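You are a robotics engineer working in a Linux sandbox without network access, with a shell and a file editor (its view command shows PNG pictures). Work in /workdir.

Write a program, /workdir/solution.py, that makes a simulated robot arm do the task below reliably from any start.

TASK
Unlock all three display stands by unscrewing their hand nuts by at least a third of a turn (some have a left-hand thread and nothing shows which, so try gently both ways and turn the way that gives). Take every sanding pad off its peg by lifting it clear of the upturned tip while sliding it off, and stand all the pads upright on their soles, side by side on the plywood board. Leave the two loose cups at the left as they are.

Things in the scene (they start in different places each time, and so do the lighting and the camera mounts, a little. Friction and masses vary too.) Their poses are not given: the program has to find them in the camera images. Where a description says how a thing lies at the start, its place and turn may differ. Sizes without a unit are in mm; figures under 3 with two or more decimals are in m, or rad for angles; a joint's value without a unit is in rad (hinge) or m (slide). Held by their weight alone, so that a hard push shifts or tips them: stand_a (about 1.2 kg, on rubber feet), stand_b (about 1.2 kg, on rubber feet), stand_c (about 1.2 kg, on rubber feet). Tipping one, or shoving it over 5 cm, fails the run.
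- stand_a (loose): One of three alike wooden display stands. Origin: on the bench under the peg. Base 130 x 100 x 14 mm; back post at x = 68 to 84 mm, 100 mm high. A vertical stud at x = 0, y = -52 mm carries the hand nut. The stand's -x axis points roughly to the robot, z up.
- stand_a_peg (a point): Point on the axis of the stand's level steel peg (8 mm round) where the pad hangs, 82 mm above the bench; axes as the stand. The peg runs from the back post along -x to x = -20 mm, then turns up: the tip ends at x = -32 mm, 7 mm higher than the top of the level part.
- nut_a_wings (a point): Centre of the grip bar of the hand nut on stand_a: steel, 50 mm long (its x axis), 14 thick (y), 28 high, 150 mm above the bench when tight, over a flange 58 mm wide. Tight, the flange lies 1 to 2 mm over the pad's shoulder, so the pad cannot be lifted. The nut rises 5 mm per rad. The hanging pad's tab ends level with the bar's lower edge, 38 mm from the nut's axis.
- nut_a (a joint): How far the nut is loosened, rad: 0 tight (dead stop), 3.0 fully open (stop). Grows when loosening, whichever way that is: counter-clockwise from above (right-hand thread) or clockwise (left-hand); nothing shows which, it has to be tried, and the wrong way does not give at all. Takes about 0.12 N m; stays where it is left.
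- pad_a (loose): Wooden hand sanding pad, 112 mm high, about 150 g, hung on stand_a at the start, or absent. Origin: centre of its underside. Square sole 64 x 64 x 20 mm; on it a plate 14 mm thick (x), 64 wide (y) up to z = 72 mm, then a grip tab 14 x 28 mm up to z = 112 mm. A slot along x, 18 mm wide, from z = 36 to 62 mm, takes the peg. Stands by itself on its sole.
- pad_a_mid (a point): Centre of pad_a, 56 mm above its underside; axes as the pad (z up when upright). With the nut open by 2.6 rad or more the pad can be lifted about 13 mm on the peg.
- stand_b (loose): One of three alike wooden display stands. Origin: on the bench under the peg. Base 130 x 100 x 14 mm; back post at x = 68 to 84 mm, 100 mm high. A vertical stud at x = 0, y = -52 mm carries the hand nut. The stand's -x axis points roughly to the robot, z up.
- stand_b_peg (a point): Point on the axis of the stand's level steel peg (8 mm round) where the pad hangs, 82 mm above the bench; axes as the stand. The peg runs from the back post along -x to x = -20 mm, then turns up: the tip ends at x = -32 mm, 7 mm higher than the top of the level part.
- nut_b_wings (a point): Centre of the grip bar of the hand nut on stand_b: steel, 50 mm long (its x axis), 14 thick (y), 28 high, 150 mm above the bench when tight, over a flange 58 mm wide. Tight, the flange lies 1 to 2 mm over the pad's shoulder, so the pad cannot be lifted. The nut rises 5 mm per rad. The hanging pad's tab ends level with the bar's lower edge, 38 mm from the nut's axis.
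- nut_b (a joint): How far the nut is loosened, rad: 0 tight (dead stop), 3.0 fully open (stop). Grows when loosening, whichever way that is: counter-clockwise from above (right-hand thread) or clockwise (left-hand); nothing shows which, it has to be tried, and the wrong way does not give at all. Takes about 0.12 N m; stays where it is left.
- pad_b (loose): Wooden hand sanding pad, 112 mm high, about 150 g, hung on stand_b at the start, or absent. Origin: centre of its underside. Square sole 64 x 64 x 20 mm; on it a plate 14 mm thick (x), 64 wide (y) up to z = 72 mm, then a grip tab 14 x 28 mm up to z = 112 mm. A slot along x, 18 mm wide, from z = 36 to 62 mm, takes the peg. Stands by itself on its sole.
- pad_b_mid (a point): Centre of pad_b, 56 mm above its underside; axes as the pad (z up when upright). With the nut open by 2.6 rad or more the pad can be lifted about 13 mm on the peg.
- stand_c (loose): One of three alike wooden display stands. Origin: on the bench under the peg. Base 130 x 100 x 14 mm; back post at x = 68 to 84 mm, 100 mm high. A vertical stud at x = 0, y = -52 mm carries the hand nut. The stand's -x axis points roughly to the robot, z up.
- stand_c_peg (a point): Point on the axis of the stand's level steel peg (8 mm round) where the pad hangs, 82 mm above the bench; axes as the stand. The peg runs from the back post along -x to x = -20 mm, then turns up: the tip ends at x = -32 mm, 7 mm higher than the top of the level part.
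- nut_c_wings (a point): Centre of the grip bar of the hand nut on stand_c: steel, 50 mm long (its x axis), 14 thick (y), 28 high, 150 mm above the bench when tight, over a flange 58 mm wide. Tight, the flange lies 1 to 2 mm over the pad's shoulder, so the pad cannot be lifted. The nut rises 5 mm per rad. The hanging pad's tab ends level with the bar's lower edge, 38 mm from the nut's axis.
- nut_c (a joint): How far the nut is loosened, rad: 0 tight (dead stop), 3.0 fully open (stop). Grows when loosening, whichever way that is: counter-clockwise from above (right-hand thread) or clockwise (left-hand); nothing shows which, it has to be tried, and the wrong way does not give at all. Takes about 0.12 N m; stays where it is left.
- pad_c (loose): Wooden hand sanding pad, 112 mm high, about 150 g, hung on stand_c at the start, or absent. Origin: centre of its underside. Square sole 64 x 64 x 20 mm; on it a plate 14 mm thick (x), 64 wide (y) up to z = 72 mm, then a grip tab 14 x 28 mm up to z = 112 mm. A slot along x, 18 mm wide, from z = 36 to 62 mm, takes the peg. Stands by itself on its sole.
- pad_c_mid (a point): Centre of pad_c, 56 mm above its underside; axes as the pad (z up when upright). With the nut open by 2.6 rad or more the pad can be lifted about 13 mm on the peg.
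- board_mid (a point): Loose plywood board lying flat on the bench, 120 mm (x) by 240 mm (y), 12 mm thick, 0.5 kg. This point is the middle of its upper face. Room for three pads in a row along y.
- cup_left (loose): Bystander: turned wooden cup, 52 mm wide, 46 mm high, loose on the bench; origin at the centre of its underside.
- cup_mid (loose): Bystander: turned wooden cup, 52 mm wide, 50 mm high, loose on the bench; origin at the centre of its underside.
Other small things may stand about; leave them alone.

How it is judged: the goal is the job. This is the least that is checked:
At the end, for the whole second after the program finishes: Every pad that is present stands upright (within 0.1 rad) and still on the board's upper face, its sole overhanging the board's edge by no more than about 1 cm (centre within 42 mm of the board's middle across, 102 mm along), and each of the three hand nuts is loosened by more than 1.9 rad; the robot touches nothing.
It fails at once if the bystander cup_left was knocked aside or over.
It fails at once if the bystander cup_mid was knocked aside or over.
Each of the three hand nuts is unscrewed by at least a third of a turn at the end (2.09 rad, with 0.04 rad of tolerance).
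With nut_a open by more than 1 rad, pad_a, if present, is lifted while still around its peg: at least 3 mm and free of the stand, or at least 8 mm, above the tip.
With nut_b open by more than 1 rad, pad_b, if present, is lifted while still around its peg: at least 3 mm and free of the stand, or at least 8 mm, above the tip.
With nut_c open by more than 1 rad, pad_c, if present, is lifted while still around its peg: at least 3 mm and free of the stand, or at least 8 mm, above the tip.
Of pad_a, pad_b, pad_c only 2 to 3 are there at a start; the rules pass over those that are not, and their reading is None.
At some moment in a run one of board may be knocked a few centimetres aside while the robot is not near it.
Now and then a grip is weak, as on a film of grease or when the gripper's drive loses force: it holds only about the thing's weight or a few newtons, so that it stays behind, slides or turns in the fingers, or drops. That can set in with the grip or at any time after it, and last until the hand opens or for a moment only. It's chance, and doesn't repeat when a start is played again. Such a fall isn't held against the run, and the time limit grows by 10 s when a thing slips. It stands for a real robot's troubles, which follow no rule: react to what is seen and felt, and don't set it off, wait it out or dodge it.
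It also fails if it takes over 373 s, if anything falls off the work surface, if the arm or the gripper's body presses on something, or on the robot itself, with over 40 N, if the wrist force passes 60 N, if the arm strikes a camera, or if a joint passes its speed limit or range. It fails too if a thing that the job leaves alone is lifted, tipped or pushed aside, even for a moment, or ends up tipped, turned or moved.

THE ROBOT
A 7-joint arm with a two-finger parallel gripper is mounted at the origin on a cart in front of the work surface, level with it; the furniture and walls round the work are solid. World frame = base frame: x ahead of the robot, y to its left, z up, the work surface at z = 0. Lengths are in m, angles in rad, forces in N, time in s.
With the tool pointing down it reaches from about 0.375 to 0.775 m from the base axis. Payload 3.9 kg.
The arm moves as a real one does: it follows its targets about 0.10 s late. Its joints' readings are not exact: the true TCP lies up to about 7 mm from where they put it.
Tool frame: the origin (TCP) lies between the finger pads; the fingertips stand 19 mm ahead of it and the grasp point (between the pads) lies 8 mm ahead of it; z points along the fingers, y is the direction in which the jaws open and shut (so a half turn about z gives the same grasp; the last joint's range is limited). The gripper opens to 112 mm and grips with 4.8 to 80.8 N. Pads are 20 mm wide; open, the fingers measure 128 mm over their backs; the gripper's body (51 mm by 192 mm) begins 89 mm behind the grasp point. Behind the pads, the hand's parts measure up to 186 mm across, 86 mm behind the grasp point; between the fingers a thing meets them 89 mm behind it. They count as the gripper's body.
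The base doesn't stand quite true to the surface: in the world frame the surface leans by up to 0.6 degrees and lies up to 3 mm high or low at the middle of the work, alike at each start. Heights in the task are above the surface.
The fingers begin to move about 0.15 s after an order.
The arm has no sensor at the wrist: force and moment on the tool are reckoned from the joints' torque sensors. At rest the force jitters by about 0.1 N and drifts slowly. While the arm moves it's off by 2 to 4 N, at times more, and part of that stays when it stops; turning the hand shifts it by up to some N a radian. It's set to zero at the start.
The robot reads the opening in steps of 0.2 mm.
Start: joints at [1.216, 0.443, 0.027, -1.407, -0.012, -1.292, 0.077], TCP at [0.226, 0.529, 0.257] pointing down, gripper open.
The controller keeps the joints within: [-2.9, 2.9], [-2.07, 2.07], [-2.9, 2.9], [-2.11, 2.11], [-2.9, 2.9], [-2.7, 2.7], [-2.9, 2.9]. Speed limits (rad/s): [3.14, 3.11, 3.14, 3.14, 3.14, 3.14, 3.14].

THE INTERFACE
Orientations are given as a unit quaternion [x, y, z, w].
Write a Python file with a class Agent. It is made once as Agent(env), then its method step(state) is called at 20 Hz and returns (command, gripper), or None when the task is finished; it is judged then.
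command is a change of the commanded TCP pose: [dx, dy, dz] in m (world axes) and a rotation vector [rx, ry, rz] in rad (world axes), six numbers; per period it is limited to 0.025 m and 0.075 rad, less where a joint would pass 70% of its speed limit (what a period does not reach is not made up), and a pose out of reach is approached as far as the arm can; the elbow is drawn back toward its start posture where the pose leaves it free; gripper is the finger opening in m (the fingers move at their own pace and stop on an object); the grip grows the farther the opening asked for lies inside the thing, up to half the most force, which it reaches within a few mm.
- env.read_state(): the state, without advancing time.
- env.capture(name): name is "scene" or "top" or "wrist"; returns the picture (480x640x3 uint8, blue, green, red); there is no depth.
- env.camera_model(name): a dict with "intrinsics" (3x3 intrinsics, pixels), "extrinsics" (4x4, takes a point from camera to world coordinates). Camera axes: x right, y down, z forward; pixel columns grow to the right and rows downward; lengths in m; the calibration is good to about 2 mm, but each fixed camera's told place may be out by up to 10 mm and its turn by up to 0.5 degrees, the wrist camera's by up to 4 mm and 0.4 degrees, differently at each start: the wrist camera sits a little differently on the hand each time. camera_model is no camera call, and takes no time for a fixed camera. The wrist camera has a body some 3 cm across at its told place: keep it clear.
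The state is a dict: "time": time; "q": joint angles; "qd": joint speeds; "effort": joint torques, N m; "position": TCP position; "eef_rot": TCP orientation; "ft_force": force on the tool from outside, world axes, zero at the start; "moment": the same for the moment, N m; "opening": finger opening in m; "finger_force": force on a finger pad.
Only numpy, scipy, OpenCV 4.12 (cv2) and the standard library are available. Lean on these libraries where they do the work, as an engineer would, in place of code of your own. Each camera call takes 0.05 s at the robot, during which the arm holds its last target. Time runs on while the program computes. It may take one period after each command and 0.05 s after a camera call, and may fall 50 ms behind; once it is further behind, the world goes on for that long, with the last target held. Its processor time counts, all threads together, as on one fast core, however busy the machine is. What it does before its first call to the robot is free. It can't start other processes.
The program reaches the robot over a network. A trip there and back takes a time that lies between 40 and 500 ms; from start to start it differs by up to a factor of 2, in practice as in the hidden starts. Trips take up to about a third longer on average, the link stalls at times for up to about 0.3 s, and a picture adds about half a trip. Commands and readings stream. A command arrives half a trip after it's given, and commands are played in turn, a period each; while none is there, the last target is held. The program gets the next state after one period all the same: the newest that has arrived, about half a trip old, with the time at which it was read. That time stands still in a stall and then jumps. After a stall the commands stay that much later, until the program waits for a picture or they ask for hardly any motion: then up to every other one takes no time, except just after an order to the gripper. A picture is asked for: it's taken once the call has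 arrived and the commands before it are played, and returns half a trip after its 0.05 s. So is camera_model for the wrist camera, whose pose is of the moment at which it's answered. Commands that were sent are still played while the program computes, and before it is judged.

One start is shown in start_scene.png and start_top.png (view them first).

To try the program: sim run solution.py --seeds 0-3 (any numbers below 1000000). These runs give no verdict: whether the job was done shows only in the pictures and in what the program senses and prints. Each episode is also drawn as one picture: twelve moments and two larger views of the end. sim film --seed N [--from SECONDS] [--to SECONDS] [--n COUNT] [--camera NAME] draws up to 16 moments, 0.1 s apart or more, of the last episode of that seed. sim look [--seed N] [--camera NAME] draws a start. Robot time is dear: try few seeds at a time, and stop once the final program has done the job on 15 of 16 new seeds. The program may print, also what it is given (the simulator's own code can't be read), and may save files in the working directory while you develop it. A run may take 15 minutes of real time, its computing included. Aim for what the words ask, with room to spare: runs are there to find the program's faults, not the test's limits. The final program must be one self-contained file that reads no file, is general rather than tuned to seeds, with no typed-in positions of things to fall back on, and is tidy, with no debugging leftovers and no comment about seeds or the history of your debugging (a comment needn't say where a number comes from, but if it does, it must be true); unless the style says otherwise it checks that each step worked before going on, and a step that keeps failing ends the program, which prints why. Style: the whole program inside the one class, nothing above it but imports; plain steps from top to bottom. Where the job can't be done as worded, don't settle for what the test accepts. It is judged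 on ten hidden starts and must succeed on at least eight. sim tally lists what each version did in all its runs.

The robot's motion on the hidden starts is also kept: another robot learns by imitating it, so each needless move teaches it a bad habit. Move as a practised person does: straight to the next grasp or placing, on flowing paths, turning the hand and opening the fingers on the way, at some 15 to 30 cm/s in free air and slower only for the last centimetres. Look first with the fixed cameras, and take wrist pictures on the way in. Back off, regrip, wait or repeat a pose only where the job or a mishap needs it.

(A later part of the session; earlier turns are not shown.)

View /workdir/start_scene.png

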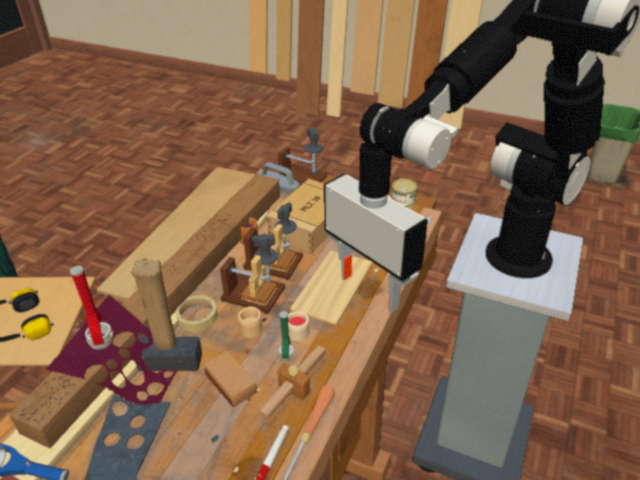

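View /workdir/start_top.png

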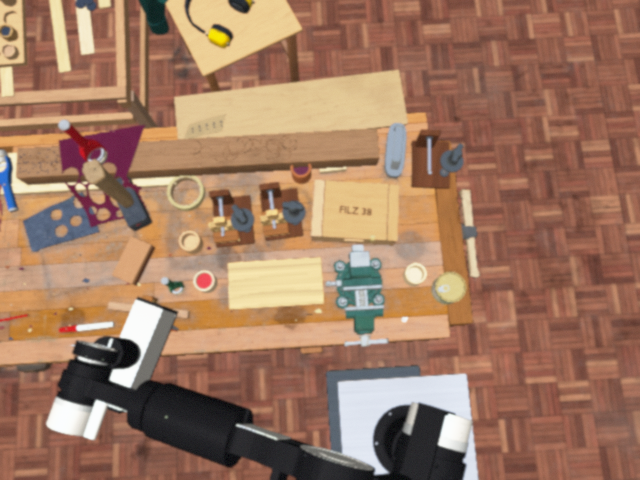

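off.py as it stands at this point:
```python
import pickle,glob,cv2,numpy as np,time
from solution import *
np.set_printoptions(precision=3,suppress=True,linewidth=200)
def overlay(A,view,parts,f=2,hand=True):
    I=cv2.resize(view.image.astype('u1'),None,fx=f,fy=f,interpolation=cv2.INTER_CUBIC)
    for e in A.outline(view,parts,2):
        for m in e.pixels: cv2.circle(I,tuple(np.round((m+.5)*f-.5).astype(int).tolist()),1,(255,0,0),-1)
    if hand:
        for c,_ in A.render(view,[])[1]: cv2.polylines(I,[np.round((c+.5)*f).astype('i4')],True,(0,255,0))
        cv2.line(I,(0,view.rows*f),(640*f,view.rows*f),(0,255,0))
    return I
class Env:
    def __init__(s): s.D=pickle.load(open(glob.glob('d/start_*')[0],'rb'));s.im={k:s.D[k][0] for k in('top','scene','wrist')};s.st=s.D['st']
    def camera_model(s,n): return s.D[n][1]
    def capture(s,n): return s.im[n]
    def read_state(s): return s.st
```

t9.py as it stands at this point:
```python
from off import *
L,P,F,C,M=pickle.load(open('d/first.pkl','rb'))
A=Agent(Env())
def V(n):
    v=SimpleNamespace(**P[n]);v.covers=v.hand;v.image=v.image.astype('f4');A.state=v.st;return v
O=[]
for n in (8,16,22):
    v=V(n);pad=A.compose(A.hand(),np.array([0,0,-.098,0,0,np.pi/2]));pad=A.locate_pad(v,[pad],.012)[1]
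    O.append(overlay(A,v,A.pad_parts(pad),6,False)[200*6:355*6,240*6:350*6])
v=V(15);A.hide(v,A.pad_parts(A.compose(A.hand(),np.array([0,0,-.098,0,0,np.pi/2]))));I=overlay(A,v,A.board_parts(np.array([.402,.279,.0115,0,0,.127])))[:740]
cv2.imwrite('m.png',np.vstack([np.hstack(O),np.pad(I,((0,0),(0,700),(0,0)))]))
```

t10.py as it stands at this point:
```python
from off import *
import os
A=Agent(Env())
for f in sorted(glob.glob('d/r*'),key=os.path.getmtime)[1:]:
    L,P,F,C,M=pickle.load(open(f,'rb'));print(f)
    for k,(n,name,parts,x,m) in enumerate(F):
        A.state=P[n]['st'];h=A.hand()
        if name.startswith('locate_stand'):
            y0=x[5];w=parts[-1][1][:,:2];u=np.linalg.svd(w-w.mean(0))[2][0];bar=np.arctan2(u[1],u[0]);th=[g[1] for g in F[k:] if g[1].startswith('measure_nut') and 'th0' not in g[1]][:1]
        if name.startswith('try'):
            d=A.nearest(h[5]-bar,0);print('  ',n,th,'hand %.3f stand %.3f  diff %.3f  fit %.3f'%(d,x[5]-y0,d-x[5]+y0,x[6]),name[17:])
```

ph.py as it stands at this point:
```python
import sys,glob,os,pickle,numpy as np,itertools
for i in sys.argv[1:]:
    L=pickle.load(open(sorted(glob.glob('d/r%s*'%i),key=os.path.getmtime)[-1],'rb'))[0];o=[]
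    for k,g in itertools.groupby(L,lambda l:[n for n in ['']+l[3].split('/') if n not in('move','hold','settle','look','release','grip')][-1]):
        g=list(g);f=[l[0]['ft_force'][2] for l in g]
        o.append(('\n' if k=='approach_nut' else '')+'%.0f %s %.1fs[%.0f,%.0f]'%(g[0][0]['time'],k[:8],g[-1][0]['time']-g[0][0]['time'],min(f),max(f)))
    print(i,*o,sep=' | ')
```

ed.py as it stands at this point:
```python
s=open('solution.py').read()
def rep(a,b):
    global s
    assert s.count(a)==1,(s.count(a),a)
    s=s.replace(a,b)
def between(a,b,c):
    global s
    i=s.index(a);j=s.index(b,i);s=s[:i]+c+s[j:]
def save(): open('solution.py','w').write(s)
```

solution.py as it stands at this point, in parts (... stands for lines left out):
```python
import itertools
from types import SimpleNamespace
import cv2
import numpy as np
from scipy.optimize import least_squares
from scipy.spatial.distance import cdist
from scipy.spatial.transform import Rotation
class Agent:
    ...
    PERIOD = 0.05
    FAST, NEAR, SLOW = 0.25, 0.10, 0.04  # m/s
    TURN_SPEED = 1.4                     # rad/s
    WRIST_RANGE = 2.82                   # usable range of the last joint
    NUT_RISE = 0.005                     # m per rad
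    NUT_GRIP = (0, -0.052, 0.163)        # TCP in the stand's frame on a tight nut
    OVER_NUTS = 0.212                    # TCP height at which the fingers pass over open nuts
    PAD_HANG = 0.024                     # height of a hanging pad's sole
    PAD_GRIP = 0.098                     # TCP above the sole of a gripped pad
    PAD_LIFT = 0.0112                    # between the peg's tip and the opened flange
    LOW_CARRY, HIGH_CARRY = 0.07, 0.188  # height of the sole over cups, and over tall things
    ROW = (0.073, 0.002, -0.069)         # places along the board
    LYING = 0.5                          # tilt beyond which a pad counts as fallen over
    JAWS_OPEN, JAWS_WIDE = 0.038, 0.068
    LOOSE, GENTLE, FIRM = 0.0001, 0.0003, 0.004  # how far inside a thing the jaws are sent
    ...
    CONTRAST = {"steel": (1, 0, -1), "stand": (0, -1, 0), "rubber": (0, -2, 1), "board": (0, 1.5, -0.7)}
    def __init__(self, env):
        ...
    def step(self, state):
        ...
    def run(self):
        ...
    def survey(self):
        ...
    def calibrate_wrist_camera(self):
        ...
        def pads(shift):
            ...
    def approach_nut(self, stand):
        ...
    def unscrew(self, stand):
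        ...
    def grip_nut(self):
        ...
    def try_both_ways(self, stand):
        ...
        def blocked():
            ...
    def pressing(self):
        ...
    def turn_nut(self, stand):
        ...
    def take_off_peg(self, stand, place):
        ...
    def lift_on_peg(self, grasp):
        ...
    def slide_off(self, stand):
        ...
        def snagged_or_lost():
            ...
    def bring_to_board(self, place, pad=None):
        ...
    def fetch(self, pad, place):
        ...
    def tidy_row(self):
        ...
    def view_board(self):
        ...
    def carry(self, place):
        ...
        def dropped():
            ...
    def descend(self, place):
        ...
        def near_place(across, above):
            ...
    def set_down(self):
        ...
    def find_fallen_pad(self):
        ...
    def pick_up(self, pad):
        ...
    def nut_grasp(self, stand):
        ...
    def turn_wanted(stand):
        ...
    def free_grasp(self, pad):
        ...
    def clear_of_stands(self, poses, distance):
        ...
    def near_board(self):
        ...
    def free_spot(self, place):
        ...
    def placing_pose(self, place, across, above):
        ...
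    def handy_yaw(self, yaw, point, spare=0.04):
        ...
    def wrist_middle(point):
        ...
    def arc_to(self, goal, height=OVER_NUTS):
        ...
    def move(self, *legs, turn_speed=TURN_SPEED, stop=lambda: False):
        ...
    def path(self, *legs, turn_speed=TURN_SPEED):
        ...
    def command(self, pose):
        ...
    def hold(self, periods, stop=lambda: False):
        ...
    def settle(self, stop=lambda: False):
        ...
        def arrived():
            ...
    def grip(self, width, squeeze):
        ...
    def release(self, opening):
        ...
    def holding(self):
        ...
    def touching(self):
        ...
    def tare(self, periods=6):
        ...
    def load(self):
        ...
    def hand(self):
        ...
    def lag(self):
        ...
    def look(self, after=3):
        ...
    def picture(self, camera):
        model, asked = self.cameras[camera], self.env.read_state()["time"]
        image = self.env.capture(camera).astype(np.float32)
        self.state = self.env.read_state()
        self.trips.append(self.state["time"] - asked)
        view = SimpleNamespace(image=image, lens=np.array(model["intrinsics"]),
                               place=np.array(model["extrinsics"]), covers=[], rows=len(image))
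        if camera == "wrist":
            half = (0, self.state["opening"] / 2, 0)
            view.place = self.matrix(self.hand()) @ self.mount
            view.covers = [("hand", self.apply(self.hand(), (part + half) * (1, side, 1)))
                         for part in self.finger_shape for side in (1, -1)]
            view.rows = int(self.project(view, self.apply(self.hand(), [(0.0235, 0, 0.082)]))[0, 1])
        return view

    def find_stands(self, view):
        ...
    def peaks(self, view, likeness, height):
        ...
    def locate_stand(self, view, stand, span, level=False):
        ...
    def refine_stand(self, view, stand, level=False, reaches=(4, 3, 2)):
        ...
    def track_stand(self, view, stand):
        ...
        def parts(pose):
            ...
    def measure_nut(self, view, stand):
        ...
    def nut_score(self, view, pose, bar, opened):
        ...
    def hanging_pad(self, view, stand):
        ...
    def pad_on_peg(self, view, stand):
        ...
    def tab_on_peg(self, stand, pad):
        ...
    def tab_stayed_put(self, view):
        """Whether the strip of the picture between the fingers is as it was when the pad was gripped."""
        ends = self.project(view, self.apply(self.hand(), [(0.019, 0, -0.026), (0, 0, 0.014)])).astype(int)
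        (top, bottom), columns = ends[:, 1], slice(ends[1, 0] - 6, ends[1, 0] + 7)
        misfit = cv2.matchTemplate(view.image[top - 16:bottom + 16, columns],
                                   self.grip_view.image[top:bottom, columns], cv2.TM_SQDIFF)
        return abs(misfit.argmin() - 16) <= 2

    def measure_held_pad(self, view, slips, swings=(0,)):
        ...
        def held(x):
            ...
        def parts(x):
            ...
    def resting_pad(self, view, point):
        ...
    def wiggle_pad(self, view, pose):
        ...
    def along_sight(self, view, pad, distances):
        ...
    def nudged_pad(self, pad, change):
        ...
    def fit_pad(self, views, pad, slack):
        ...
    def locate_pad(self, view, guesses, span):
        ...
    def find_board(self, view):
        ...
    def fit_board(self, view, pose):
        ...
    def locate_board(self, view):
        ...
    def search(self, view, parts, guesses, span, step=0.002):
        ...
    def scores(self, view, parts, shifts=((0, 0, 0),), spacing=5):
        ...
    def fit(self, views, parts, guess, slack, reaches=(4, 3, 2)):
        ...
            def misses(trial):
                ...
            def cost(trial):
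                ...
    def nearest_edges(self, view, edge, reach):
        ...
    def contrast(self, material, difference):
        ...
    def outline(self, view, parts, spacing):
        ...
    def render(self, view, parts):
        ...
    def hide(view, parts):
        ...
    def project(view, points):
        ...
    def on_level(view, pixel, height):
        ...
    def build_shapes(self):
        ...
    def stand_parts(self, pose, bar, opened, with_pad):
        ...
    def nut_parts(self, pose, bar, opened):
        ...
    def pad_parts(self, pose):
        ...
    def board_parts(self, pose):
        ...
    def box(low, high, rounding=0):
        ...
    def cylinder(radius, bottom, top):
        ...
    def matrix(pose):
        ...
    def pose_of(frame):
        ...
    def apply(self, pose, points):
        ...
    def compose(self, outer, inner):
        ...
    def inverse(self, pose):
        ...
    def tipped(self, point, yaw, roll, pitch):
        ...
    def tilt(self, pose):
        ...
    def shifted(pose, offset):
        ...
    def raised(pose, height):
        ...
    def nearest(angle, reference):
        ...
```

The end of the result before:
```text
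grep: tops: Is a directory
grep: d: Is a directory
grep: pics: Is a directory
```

```bash
cd /workdir && sim film --seed 5 --camera top --from 0 --to 60 --n 4; sim film --seed 6 --camera top --from 0 --to 60 --n 4; grep -rh -i "shift" /tmp/bash_jobs.*/*/stdout | grep -i seed | cut -c1-300 | tail -30
```

```text
picture: /workdir/pics/part_3_5.png
picture: /workdir/pics/part_4_6.png
```

View /workdir/pics/part_3_5.png

View /workdir/pics/part_4_6.png

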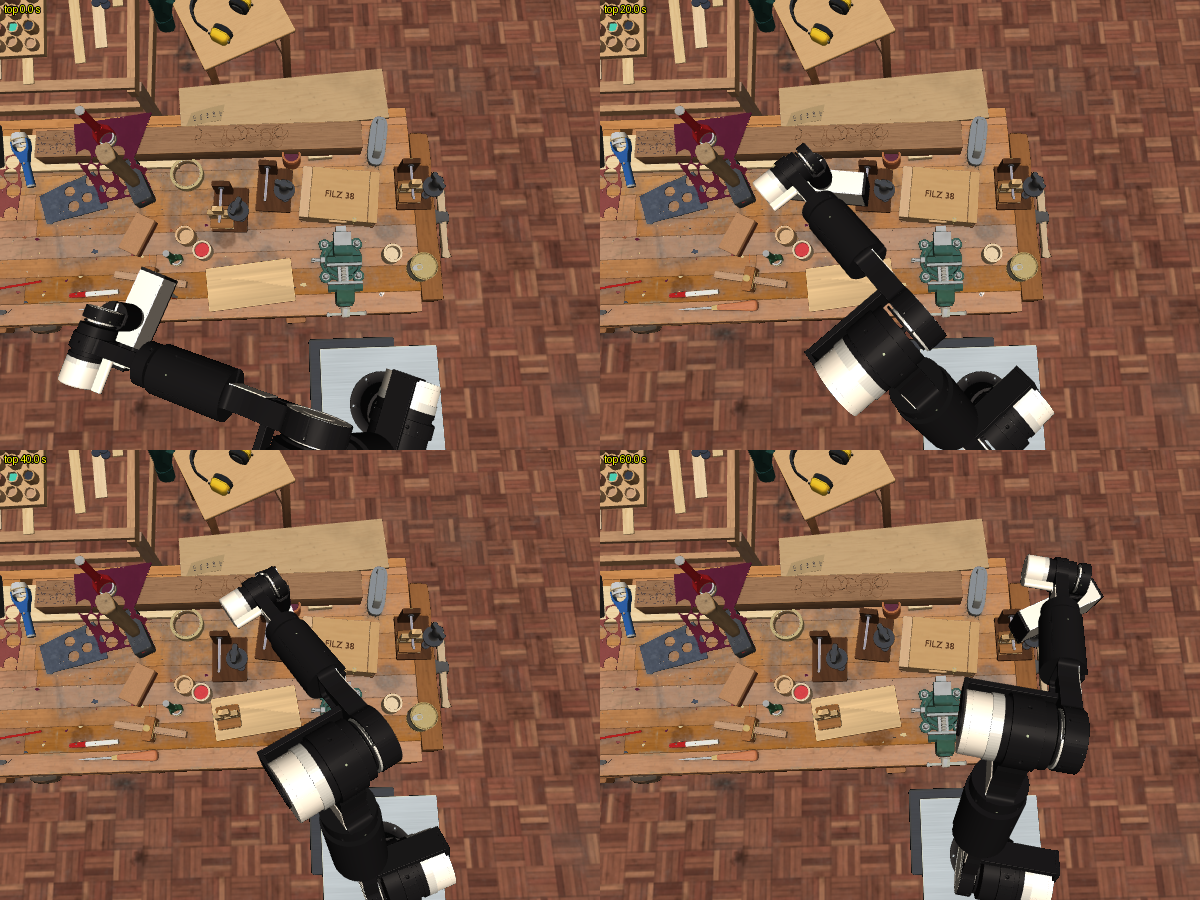

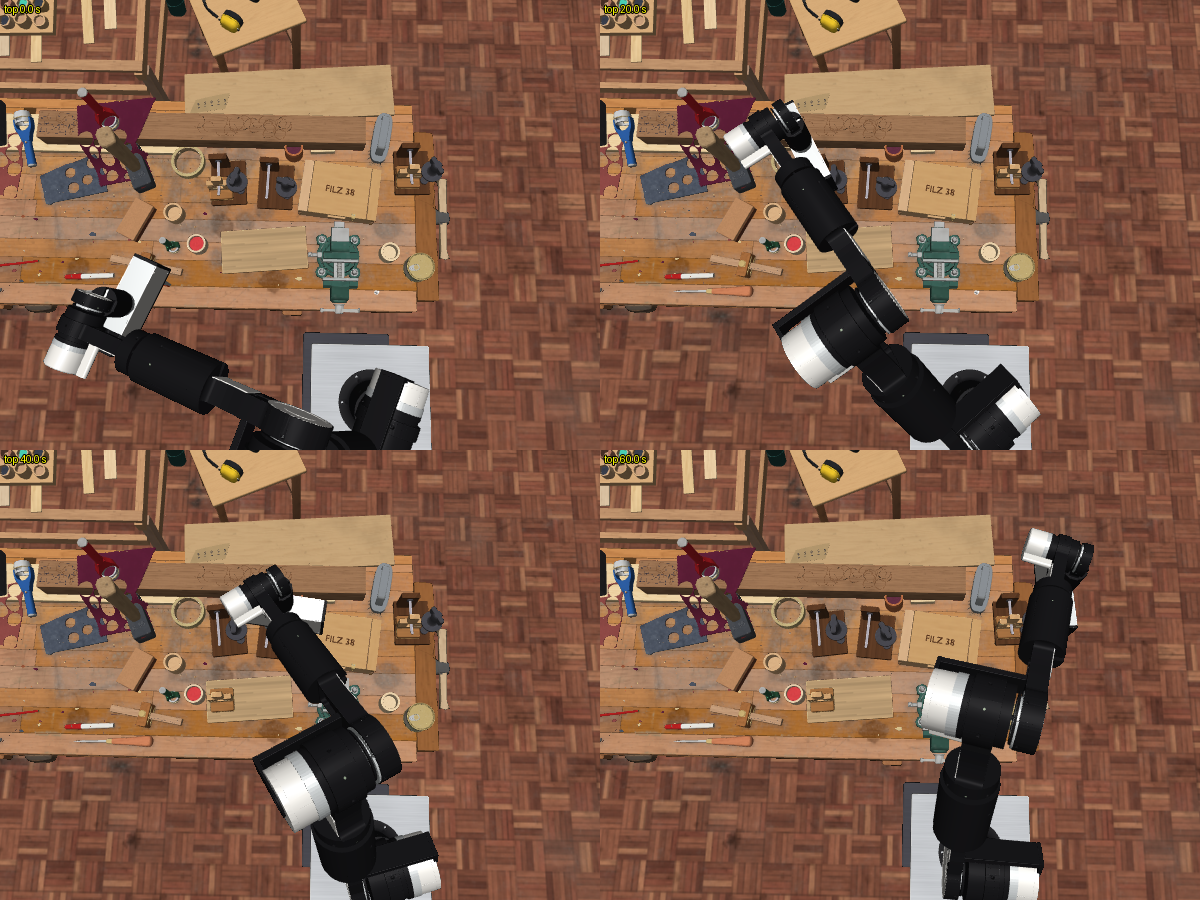

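```bash
cd /workdir && sim film --seed 5 --camera top --from 20 --to 40 --n 16; sim film --seed 5 --camera scene --from 20 --to 40 --n 16; sim film --seed 6 --camera top --from 5 --to 20 --n 4; python3 -c "
import cv2,glob,numpy as np
for f in sorted(glob.glob('pics/part_[567]_*')): print(f,cv2.imread(f).shape)"
```

```text
picture: /workdir/pics/part_5_5.png
picture: /workdir/pics/part_6_5.png
picture: /workdir/pics/part_7_6.png
pics/part_5_5.png (900, 1200, 3)
pics/part_6_5.png (900, 1200, 3)
pics/part_7_6.png (900, 1200, 3)
```

```bash
cd /workdir && python3 -c "
import cv2,numpy as np
I=cv2.imread('pics/part_5_5.png')
T=[cv2.resize(I[r*225+90:r*225+170,c*300+65:c*300+165],None,fx=3.5,fy=3.5,interpolation=cv2.INTER_CUBIC) for r in range(4) for c in range(4)]
for i,t in enumerate(T): cv2.putText(t,'%.1f'%(20+i*20/15),(3,18),0,.6,(0,255,255),2)
cv2.imwrite('m.png',np.vstack([np.hstack(T[i:i+4]) for i in range(0,16,4)]))"
```

View /workdir/m.png

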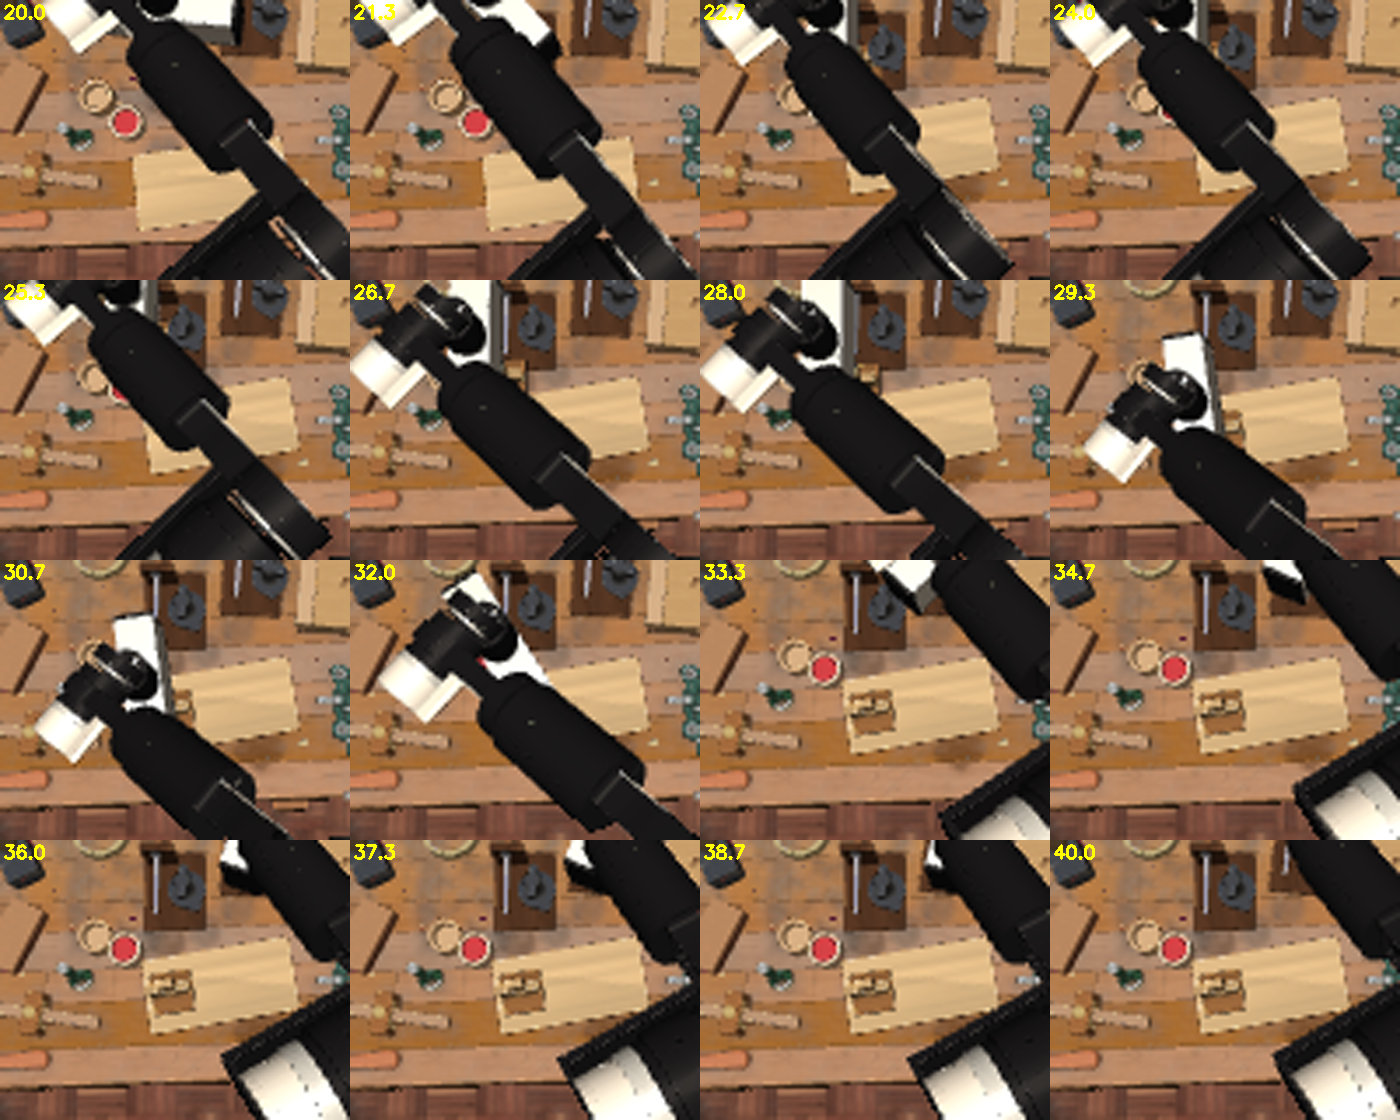

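```bash
cd /workdir && cat > t9.py <<'E'
from off import *
import os
A=Agent(Env());pairs=[]
for f in sorted(glob.glob('d/r*.pkl'),key=os.path.getmtime):
    try:L,P,F,C,M=pickle.load(open(f,'rb'))
    except Exception as e: print(f,e);continue
    for n in range(1,len(P)-1):
        a,b=P[n],P[n+1]
        if 'st' not in a: continue
        za,zb=a['st']['position'][2],b['st']['position'][2]
        if .11<za<.135 and .007<zb-za<.016 and b['st']['opening']<.02:
            pairs.append((f,n,n+1,a,b))
            if n+2<len(P) and P[n+2]['st']['opening']<.02: pairs.append((f,n,n+2,a,P[n+2]))
pickle.dump(pairs,open('pairs.pkl','wb'))
T=[]
for i,(f,n,m,a,b) in enumerate(pairs):
    A.state=b['st'];v=SimpleNamespace(**b)
    e=A.project(v,A.apply(A.hand(),[(0.019,0,-0.026),(0.014,0,0.014),(0,0,0.014),(-.014,0,.014)])).astype(int)
    print(i,f,n,m,e.tolist(),v.rows,a['st']['opening'])
    c=e[2,0];t=np.hstack([x['image'][220:350,c-30:c+30] for x in(a,b)]);t=cv2.resize(t,None,fx=2,fy=2);cv2.putText(t,str(i),(3,18),0,.6,(0,255,255),2);T.append(cv2.copyMakeBorder(t,2,2,4,4,0))
while len(T)%7:T.append(T[0]*0)
cv2.imwrite('m.png',np.vstack([np.hstack(T[i:i+7]) for i in range(0,len(T),7)]))
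E
python3 t9.py
```

View /workdir/m.png

```text
0 d/r20916_19859.pkl 5 6 [[289, 248], [283, 282], [283, 308], [284, 333]] 340 0.013794
1 d/r20916_19859.pkl 5 7 [[289, 248], [283, 282], [283, 308], [284, 333]] 340 0.013794
2 d/r20916_19859.pkl 13 14 [[289, 248], [283, 282], [283, 308], [284, 333]] 340 0.013794
3 d/r20916_19859.pkl 13 15 [[289, 248], [283, 282], [283, 308], [284, 333]] 340 0.013794
4 d/r21094_19859.pkl 5 6 [[288, 251], [282, 286], [282, 313], [283, 338]] 350 0.013794
5 d/r21094_19859.pkl 5 7 [[288, 251], [282, 286], [282, 313], [283, 338]] 350 0.013794
6 d/r21094_19859.pkl 13 14 [[288, 251], [282, 286], [282, 313], [283, 338]] 350 0.013794
7 d/r21094_19859.pkl 13 15 [[288, 251], [282, 286], [282, 313], [283, 338]] 350 0.013794
8 d/r18984_20224.pkl 6 7 [[290, 253], [284, 288], [285, 315], [285, 341]] 354 0.013794
9 d/r18984_20224.pkl 6 8 [[290, 253], [284, 288], [285, 315], [285, 341]] 354 0.013794
10 d/r18984_20224.pkl 21 22 [[290, 253], [284, 288], [285, 315], [285, 341]] 354 0.013794
11 d/r18984_20224.pkl 21 23 [[290, 253], [284, 288], [285, 315], [285, 341]] 354 0.013794
12 d/r18372_20225.pkl 7 8 [[290, 245], [284, 278], [285, 304], [285, 330]] 335 0.013794
13 d/r18372_20225.pkl 7 9 [[290, 245], [284, 278], [285, 304], [285, 330]] 335 0.013794
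14 d/r18372_20225.pkl 20 21 [[290, 245], [284, 278], [285, 304], [285, 330]] 335 0.013794
15 d/r18372_20225.pkl 20 22 [[290, 245], [284, 278], [285, 304], [285, 330]] 335 0.013794
16 d/r19614_20948.pkl 6 7 [[289, 254], [283, 290], [284, 316], [285, 341]] 354 0.013794
17 d/r19614_20948.pkl 14 15 [[289, 254], [283, 290], [284, 316], [285, 341]] 354 0.014278
18 d/r19614_20948.pkl 23 24 [[289, 254], [283, 290], [284, 316], [285, 341]] 354 0.013794
19 d/r20617_21338.pkl 10 11 [[286, 252], [280, 287], [280, 313], [281, 339]] 350 0.014036
20 d/r20617_21338.pkl 13 14 [[286, 252], [280, 287], [280, 313], [281, 339]] 350 0.014036
21 d/r20617_21338.pkl 13 15 [[286, 252], [280, 287], [280, 313], [281, 339]] 350 0.014036
22 d/r20617_21338.pkl 20 21 [[286, 252], [280, 287], [280, 313], [281, 339]] 350 0.013794
23 d/r18389_21337.pkl 6 7 [[286, 252], [279, 287], [280, 314], [280, 339]] 351 0.013794
24 d/r18389_21337.pkl 6 8 [[286, 252], [279, 287], [280, 314], [280, 339]] 351 0.013794
25 d/r18389_21337.pkl 13 14 [[286, 252], [279, 287], [280, 314], [280, 339]] 351 0.013794
26 d/r18389_21337.pkl 13 15 [[286, 252], [279, 287], [280, 314], [280, 339]] 351 0.013794
27 d/r18389_21337.pkl 22 23 [[286, 252], [279, 287], [280, 314], [280, 339]] 351 0.013794
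28 d/r18387_21771.pkl 6 7 [[291, 255], [285, 290], [286, 316], [286, 341]] 353 0.013794
29 d/r18387_21771.pkl 6 8 [[291, 255], [285, 290], [286, 316], [286, 341]] 353 0.013794
30 d/r18387_21771.pkl 17 18 [[291, 255], [285, 290], [286, 316], [286, 341]] 353 0.013794
31 d/r18387_21771.pkl 20 21 [[291, 255], [285, 290], [286, 316], [286, 341]] 353 0.013794
32 d/r18387_21771.pkl 20 22 [[291, 255], [285, 290], [286, 316], [286, 341]] 353 0.013794
33 d/r18387_21771.pkl 32 33 [[291, 255], [285, 290], [286, 316], [286, 341]] 353 0.013794
34 d/r18387_21771.pkl 32 34 [[291, 255], [285, 290], [286, 316], [286, 341]] 353 0.013794
```

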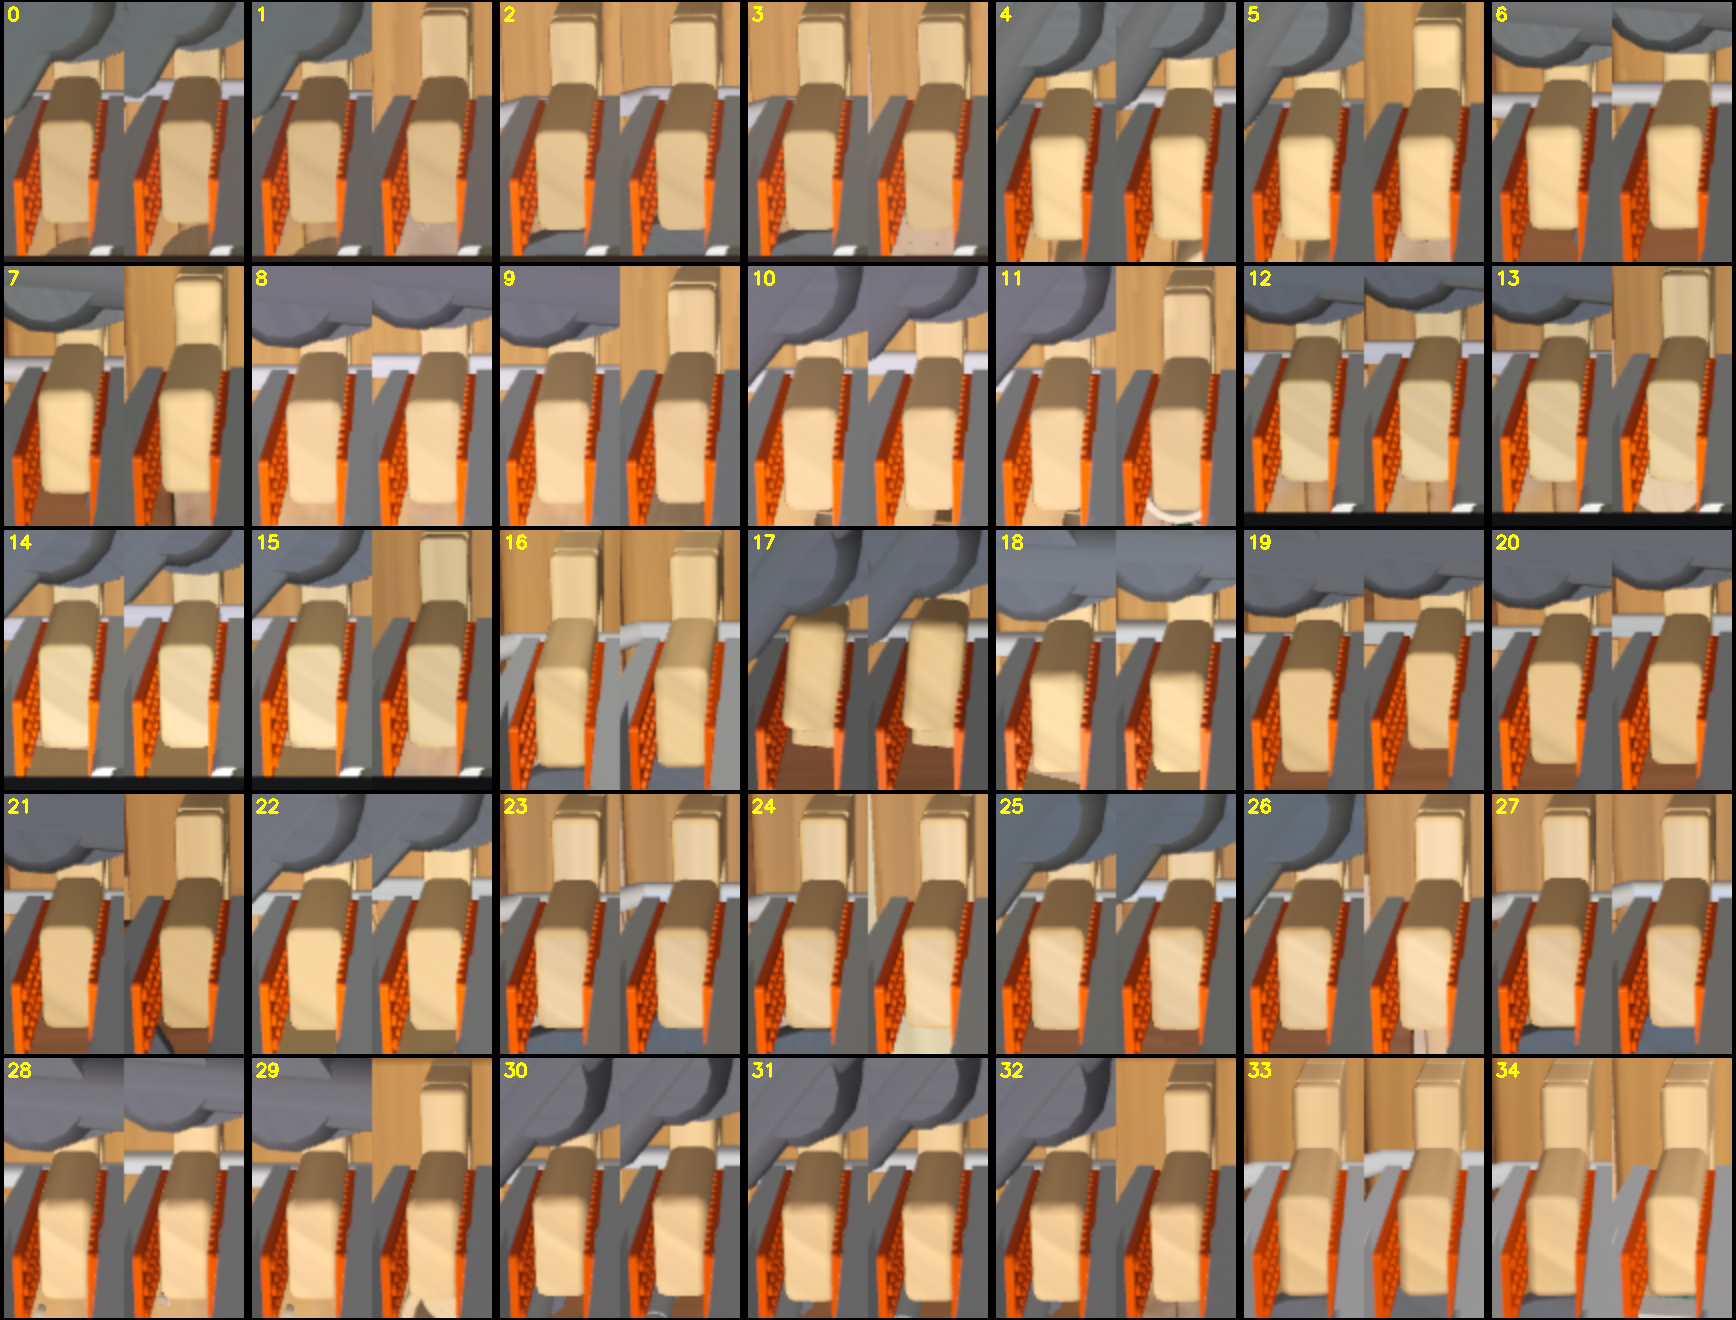

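```bash
cd /workdir && cat > t10.py <<'E'
from off import *
A=Agent(Env())
def new(view,g):
    ends = A.project(view, A.apply(A.hand(), [(0.019, 0, -0.026), (0, 0, 0.014)])).astype(int)
    (top, bottom), columns = ends[:, 1], slice(ends[1, 0] - 6, ends[1, 0] + 7)
    strip=g.image[top:bottom, columns]
    wood=cv2.erode(np.uint8(strip[...,0]<0.78*strip[...,2]),np.ones((5,5),np.uint8))
    m = cv2.matchTemplate(view.image[top - 16:bottom + 16, columns], strip, cv2.TM_SQDIFF,mask=wood)
    o = cv2.matchTemplate(view.image[top - 16:bottom + 16, columns], strip, cv2.TM_SQDIFF)
    return o.argmin()-16,m.argmin()-16,wood.mean().round(2),np.sqrt(np.abs(m[[10,13,16,19,22],0])/wood.sum()/3).round(1),(strip[...,0]/strip[...,2])[-20:].max()
for i,(f,n,m,a,b) in enumerate(pickle.load(open('pairs.pkl','rb'))):
    A.state=b['st'];v,g=SimpleNamespace(**b),SimpleNamespace(**a);v.image=v.image.astype('f4');g.image=g.image.astype('f4')
    print(i,*new(v,g),round(b['st']['finger_force']))
E
python3 t10.py; python3 ph.py 18387 | head -60; python3 ph.py 19614_20948 | head -70
```

```text
0 0 0 0.92 [40.5 26.4  4.  26.1 38.6] 0.6484018 40
1 0 0 0.92 [40.5 26.4  3.  25.7 38.3] 0.6484018 40
2 0 0 1.0 [35.6 23.5  4.8 23.2 35.4] 0.65938866 40
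3 0 0 1.0 [35.2 22.9  1.3 22.8 35.1] 0.65938866 40
4 0 0 0.88 [42.3 27.3  4.8 26.9 40.4] 0.65882355 40
5 0 0 0.88 [42.4 27.2  3.8 26.6 40.2] 0.65882355 40
6 0 0 0.94 [39.3 24.7  5.4 25.6 37.9] 0.65217394 31
7 0 0 0.94 [39.3 24.5  2.6 25.1 37.6] 0.65217394 31
8 0 0 0.88 [40.9 26.4  4.3 26.7 35.6] 0.6812749 40
9 0 0 0.88 [41.5 27.5  8.9 27.4 34.7] 0.6812749 40
10 0 0 0.88 [41.6 26.7  2.9 26.3 40. ] 0.67741936 40
11 0 0 0.88 [41.8 27.8 10.4 28.  40.4] 0.67741936 40
12 0 0 0.9 [38.8 25.6  4.4 25.4 36.5] 0.70319635 40
13 0 0 0.9 [38.7 25.3  1.4 25.2 36.5] 0.70319635 40
14 0 0 0.9 [40.8 26.7  2.4 26.7 38.7] 0.7245763 40
15 0 0 0.9 [44.  31.2 16.1 30.7 40.3] 0.7245763 40
16 0 0 1.0 [20.6 14.3  4.7 14.2 20.5] 0.6570248 40
17 0 0 0.83 [31.7 17.5  0.8 16.3 23.7] 0.6495727 39
18 0 0 0.81 [46.7 28.7  4.  18.4 31.8] 0.6901961 40
19 -7 -7 0.81 [19.  34.1 42.6 49.  54.5] 0.63247865 7
20 0 0 0.85 [41.4 27.   7.  26.5 35.6] 0.63247865 18
21 0 0 0.85 [42.1 28.6  9.9 26.5 34.5] 0.63247865 18
22 0 0 0.85 [41.9 27.6  7.6 27.3 36.3] 0.6491935 40
23 0 0 0.98 [38.3 24.5  5.8 25.3 38.1] 0.71548116 40
24 0 0 0.98 [37.8 24.7  6.2 25.6 38.8] 0.71548116 40
25 0 0 0.86 [44.8 28.2  5.4 28.3 38.8] 0.7231405 40
26 0 0 0.86 [44.5 28.6  7.1 29.2 40.9] 0.7231405 40
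27 0 0 1.0 [38.7 25.6  5.1 25.3 38.5] 0.71428573 40
28 -1 0 0.81 [43.4 27.   3.  18.6 29.9] 0.6784314 40
29 10 0 0.81 [43.6 27.4  4.3 17.7 28.3] 0.6784314 40
30 8 0 0.83 [41.1 24.7  3.3 16.5 28.2] 0.6561265 40
31 0 0 0.83 [42.1 26.6  4.  20.7 30.7] 0.6561265 40
32 0 0 0.83 [42.1 26.4  1.1 20.5 30.5] 0.6561265 40
33 0 0 1.0 [21.4 14.9  4.6 14.6 21.4] 0.63179916 40
34 0 0 1.0 [23.4 16.6  7.4 16.7 23.7] 0.63179916 40
18387 | 
0 approach 3.2s[-1,2] | 3 unscrew 1.5s[-0,3] | 5 grip_nut 1.2s[-1,3] | 6 try_both 1.7s[-0,8] | 8 turn_nut 2.0s[-4,9] | 10 unscrew 5.0s[-2,6] | 15 grip_nut 0.9s[1,2] | 16 turn_nut 1.2s[3,13] | 17 unscrew 0.7s[-1,8] | 18 lift_on_ 4.8s[-3,4] | 23 slide_of 1.9s[-3,0] | 25 carry 1.2s[-2,0] | 26 find_fal 3.4s[-2,4] | 29 pick_up 5.8s[-3,3] | 35 carry 3.4s[-3,2] | 39 set_down 0.6s[0,25] | 
39 approach 2.7s[-3,2] | 42 unscrew 1.5s[-0,3] | 44 grip_nut 0.7s[1,7] | 44 try_both 1.8s[1,12] | 46 turn_nut 2.6s[7,19] | 49 unscrew 0.5s[0,29] | 49 lift_on_ 4.7s[-2,3] | 54 take_off 0.7s[-2,2] | 55 lift_on_ 2.7s[-1,7] | 58 slide_of 1.9s[-3,0] | 60 carry 1.5s[-2,1] | 61 find_fal 5.1s[-2,3] | 66 pick_up 6.0s[-3,3] | 72 carry 3.7s[-2,2] | 76 set_down 1.0s[0,6] | 
77 approach 3.5s[-3,2] | 81 unscrew 1.6s[0,3] | 82 grip_nut 1.8s[-9,3] | 84 try_both 2.4s[-6,9] | 87 turn_nut 1.7s[6,13] | 88 unscrew 4.7s[-1,8] | 93 grip_nut 1.0s[0,3] | 94 turn_nut 1.3s[4,15] | 95 unscrew 0.5s[-1,9] | 96 lift_on_ 3.9s[-2,3] | 100 slide_of 1.9s[-3,-0] | 102 carry 4.6s[-5,2] | 107 set_down 0.7s[-1,22] | 107  1.3s[-2,2]
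19614_20948 | 
0 approach 3.3s[-1,1] | 4 unscrew 2.0s[-1,2] | 6 grip_nut 1.0s[-0,3] | 7 try_both 1.8s[7,32] | 9 turn_nut 2.4s[22,33] | 11 unscrew 5.5s[-2,25] | 16 grip_nut 1.1s[-1,1] | 18 turn_nut 0.7s[1,8] | 18 unscrew 0.6s[-1,7] | 19 take_off 6.4s[-4,2] | 26 bring_to 11.0s[-5,2] | 
37 approach 1.8s[-2,1] | 38 unscrew 1.9s[-1,2] | 40 grip_nut 0.8s[-1,2] | 41 try_both 1.9s[2,23] | 43 turn_nut 2.9s[-9,-0] | 46 unscrew 0.7s[-1,25] | 47 take_off 6.6s[-4,2] | 53 bring_to 12.3s[-5,3] | 
66 approach 2.7s[-3,1] | 69 unscrew 1.8s[-1,2] | 70 grip_nut 1.7s[-4,4] | 72 try_both 0.8s[5,14] | 73 turn_nut 2.2s[-11,14] | 75 unscrew 2.0s[-7,6] | 77 grip_nut 0.9s[-2,1] | 78 turn_nut 0.9s[-10,11] | 79 unscrew 0.7s[-10,0] | 80 take_off 7.3s[-4,2] | 87 bring_to 7.0s[-4,1] | 94 tidy_row 0.0s[1,1] | 95  0.3s[-0,1]
```

```bash
cd /workdir && python3 - <<'E'
import pickle
for f in ('d/r20617_21338.pkl','d/r21094_19859.pkl'):
    L=pickle.load(open(f,'rb'))[0]
    print(f,' '.join('%.1f:%s:%.1f/%.0f'%(s['time'],w.split('/')[min(1,len(w.split('/'))-1)][:4],s['opening']*1e3,s['finger_force']) for s,t,j,w in L[::6] if 'take_off' in w or 'carry' in w))
E
```

```text
d/r20617_21338.pkl 37.0:move:38.0/0 37.3:move:38.0/0 37.6:move:38.0/0 37.9:move:38.0/0 38.2:move:38.0/0 38.5:move:38.0/0 38.8:move:38.0/0 39.1:sett:38.0/0 39.4:look:38.0/0 39.7:look:38.0/0 40.5:move:14.0/7 40.8:move:14.0/7 41.1:look:14.0/7 41.9:move:14.0/7 42.2:rele:14.0/7 42.5:rele:14.0/7 42.8:look:30.5/0 43.8:move:38.0/0 44.0:sett:38.0/0 44.3:look:38.0/0 44.6:look:38.0/0 45.4:move:14.0/18 45.7:move:14.0/18 46.0:move:14.0/18 46.8:move:14.0/18 47.0:move:14.0/18 47.4:move:14.0/18 47.7:move:14.0/18 48.0:move:14.0/18 49.0:carr:14.0/18 49.2:carr:14.0/18 49.6:carr:14.0/18 49.9:carr:14.0/18 50.2:carr:14.0/18 50.5:carr:13.8/35 50.8:carr:14.0/11 64.0:move:38.0/0 64.3:move:38.0/0 64.7:move:38.0/0 65.0:move:38.0/0 65.3:move:38.0/0 65.6:sett:38.0/0 65.9:look:38.0/0 66.2:look:38.0/0 67.0:move:13.8/40 67.3:move:13.8/40 67.6:look:13.8/40 68.3:move:13.8/40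 68.7:move:13.8/40 69.0:move:13.8/40 69.2:move:13.8/40 69.5:move:13.8/40 69.8:carr:13.8/40 70.1:carr:13.8/40 70.4:carr:13.8/40 70.7:carr:13.8/40 71.0:carr:14.0/9 86.3:carr:13.8/40 86.6:carr:13.8/40 86.9:carr:13.8/40 87.2:carr:13.8/40 87.5:carr:13.8/40 87.7:carr:13.8/40 88.7:carr:13.8/40 89.0:carr:13.8/40 89.3:carr:13.8/40 89.6:carr:13.8/40 89.8:carr:14.0/10 90.2:carr:14.0/10
d/r21094_19859.pkl 12.4:move:38.0/0 12.7:move:38.0/0 13.0:move:38.0/0 13.3:move:38.0/0 13.6:move:38.0/0 13.9:sett:38.0/0 14.2:look:38.0/0 14.5:look:28.3/0 15.2:move:13.8/40 15.5:move:13.8/40 16.2:move:13.8/40 16.6:move:13.8/40 16.9:move:13.8/40 17.2:move:13.8/40 17.5:move:13.8/40 17.8:carr:13.8/40 18.5:carr:13.8/40 18.8:carr:13.8/40 19.1:carr:13.8/40 19.4:carr:13.8/40 19.7:carr:13.8/40 38.4:move:38.0/0 38.7:move:38.0/0 39.0:move:38.0/0 39.3:move:38.0/0 39.6:move:38.0/0 39.9:move:38.0/0 40.2:move:38.0/0 40.5:sett:38.0/0 40.8:look:38.0/0 41.1:look:38.0/0 41.8:move:13.8/31 42.0:move:13.8/31 42.4:move:13.8/31 43.0:move:13.8/31 43.4:move:13.8/31 43.7:move:13.8/31 44.0:move:13.8/31 44.3:move:13.8/31 45.2:carr:13.8/31 45.5:carr:13.8/31 45.8:carr:13.8/31 46.1:carr:13.8/31 46.4:carr:13.8/31 46.7:carr:13.8/31
```

```bash
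cd /workdir && sed -i 's/0.78\*/0.85*/' t10.py && python3 t10.py | awk '{printf "%s:%s ",$1,$3}'; python3 - <<'E'
from ed import *
rep('''        misfit = cv2.matchTemplate(view.image[top - 16:bottom + 16, columns],
                                   self.grip_view.image[top:bottom, columns], cv2.TM_SQDIFF)
''','''        strip = self.grip_view.image[top:bottom, columns]
        wood = cv2.erode(np.uint8(strip[..., 0] < 0.85 * strip[..., 2]), np.ones((5, 5), np.uint8))  # not the nut
        misfit = cv2.matchTemplate(view.image[top - 16:bottom + 16, columns], strip, cv2.TM_SQDIFF, mask=wood)
''')
rep('''(1, side, 1)))
                         for part''','''(1, side, 1)))
                           for part''')
save()
E
echo; sim run solution.py --seeds 101; sim run solution.py --seeds 104-107
```

```text
0:0 1:0 2:0 3:0 4:0 5:0 6:0 7:0 8:0 9:0 10:0 11:0 12:0 13:0 14:0 15:0 16:0 17:0 18:0 19:-7 20:0 21:0 22:0 23:0 24:0 25:0 26:0 27:0 28:0 29:0 30:0 31:0 32:0 33:0 34:0 
seed 101: ran (89.42 s, 2.75 s of it while the program computed)
  peaks (forces smoothed over 0.04 s; joint_speed as a share of its limit): {'wrist_N': 30.07, 'joint_speed': 0.56}
  printed:
    Nut unscrewed by 2.83 rad, left-hand.
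    Pad stands at [ 1. 75.] mm from the board's middle.
    Nut unscrewed by 2.81 rad, left-hand.
    Pad stands at [0. 3.] mm from the board's middle.
    Nut unscrewed by 2.77 rad, right-hand.
    Pad stands at [  0. -70.] mm from the board's middle.
    Done: three nuts unscrewed, 3 pads on the board.
seed 101 drawn, picture: /workdir/pics/film_28_101.png
1 run
seed 104: ran (70.54 s, 2.23 s of it while the program computed)
  peaks (forces smoothed over 0.04 s; joint_speed as a share of its limit): {'wrist_N': 30.59, 'joint_speed': 0.44}
  printed:
    Nut unscrewed by 2.83 rad, right-hand.
    Pad stands at [-1. 73.] mm from the board's middle.
    Nut unscrewed by 2.48 rad, left-hand.
    Nut unscrewed by 2.84 rad, left-hand.
    Pad stands at [-1. -2.] mm from the board's middle.
    Done: three nuts unscrewed, 2 pads on the board.
seed 105: ran (68.76 s, 2.83 s of it while the program computed)
  peaks (forces smoothed over 0.04 s; joint_speed as a share of its limit): {'wrist_N': 27.66, 'joint_speed': 0.49}
  printed:
    Nut unscrewed by 2.63 rad, left-hand.
    Pad stands at [ 0. 73.] mm from the board's middle.
    Nut unscrewed by 2.49 rad, right-hand.
    Nut unscrewed by 2.79 rad, left-hand.
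    Pad stands at [0. 1.] mm from the board's middle.
    Done: three nuts unscrewed, 2 pads on the board.
seed 106: ran (90.53 s, 2.3 s of it while the program computed)
  peaks (forces smoothed over 0.04 s; joint_speed as a share of its limit): {'wrist_N': 29.95, 'joint_speed': 0.63}
  printed:
    Nut unscrewed by 2.83 rad, left-hand.
    Pad stands at [ 1. 74.] mm from the board's middle.
    Nut unscrewed by 2.84 rad, left-hand.
    Pad stands at [ 0. -1.] mm from the board's middle.
    Nut unscrewed by 2.78 rad, right-hand.
    Pad stands at [ -1. -73.] mm from the board's middle.
    Done: three nuts unscrewed, 3 pads on the board.
seed 107: ran (76.97 s, 2.73 s of it while the program computed)
  peaks (forces smoothed over 0.04 s; joint_speed as a share of its limit): {'wrist_N': 29.24, 'joint_speed': 0.53}
  printed:
    Nut unscrewed by 2.83 rad, right-hand.
    Pad stands at [-1. 73.] mm from the board's middle.
    Nut unscrewed by 2.82 rad, left-hand.
    Pad stands at [1. 2.] mm from the board's middle.
    Nut unscrewed by 2.47 rad, left-hand.
    Done: three nuts unscrewed, 2 pads on the board.
seed 104 drawn, picture: /workdir/pics/film_32_104.png
seed 105 drawn, picture: /workdir/pics/film_32_105.png
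seed 106 drawn, picture: /workdir/pics/film_32_106.png
seed 107 drawn, picture: /workdir/pics/film_32_107.png
4 run
```

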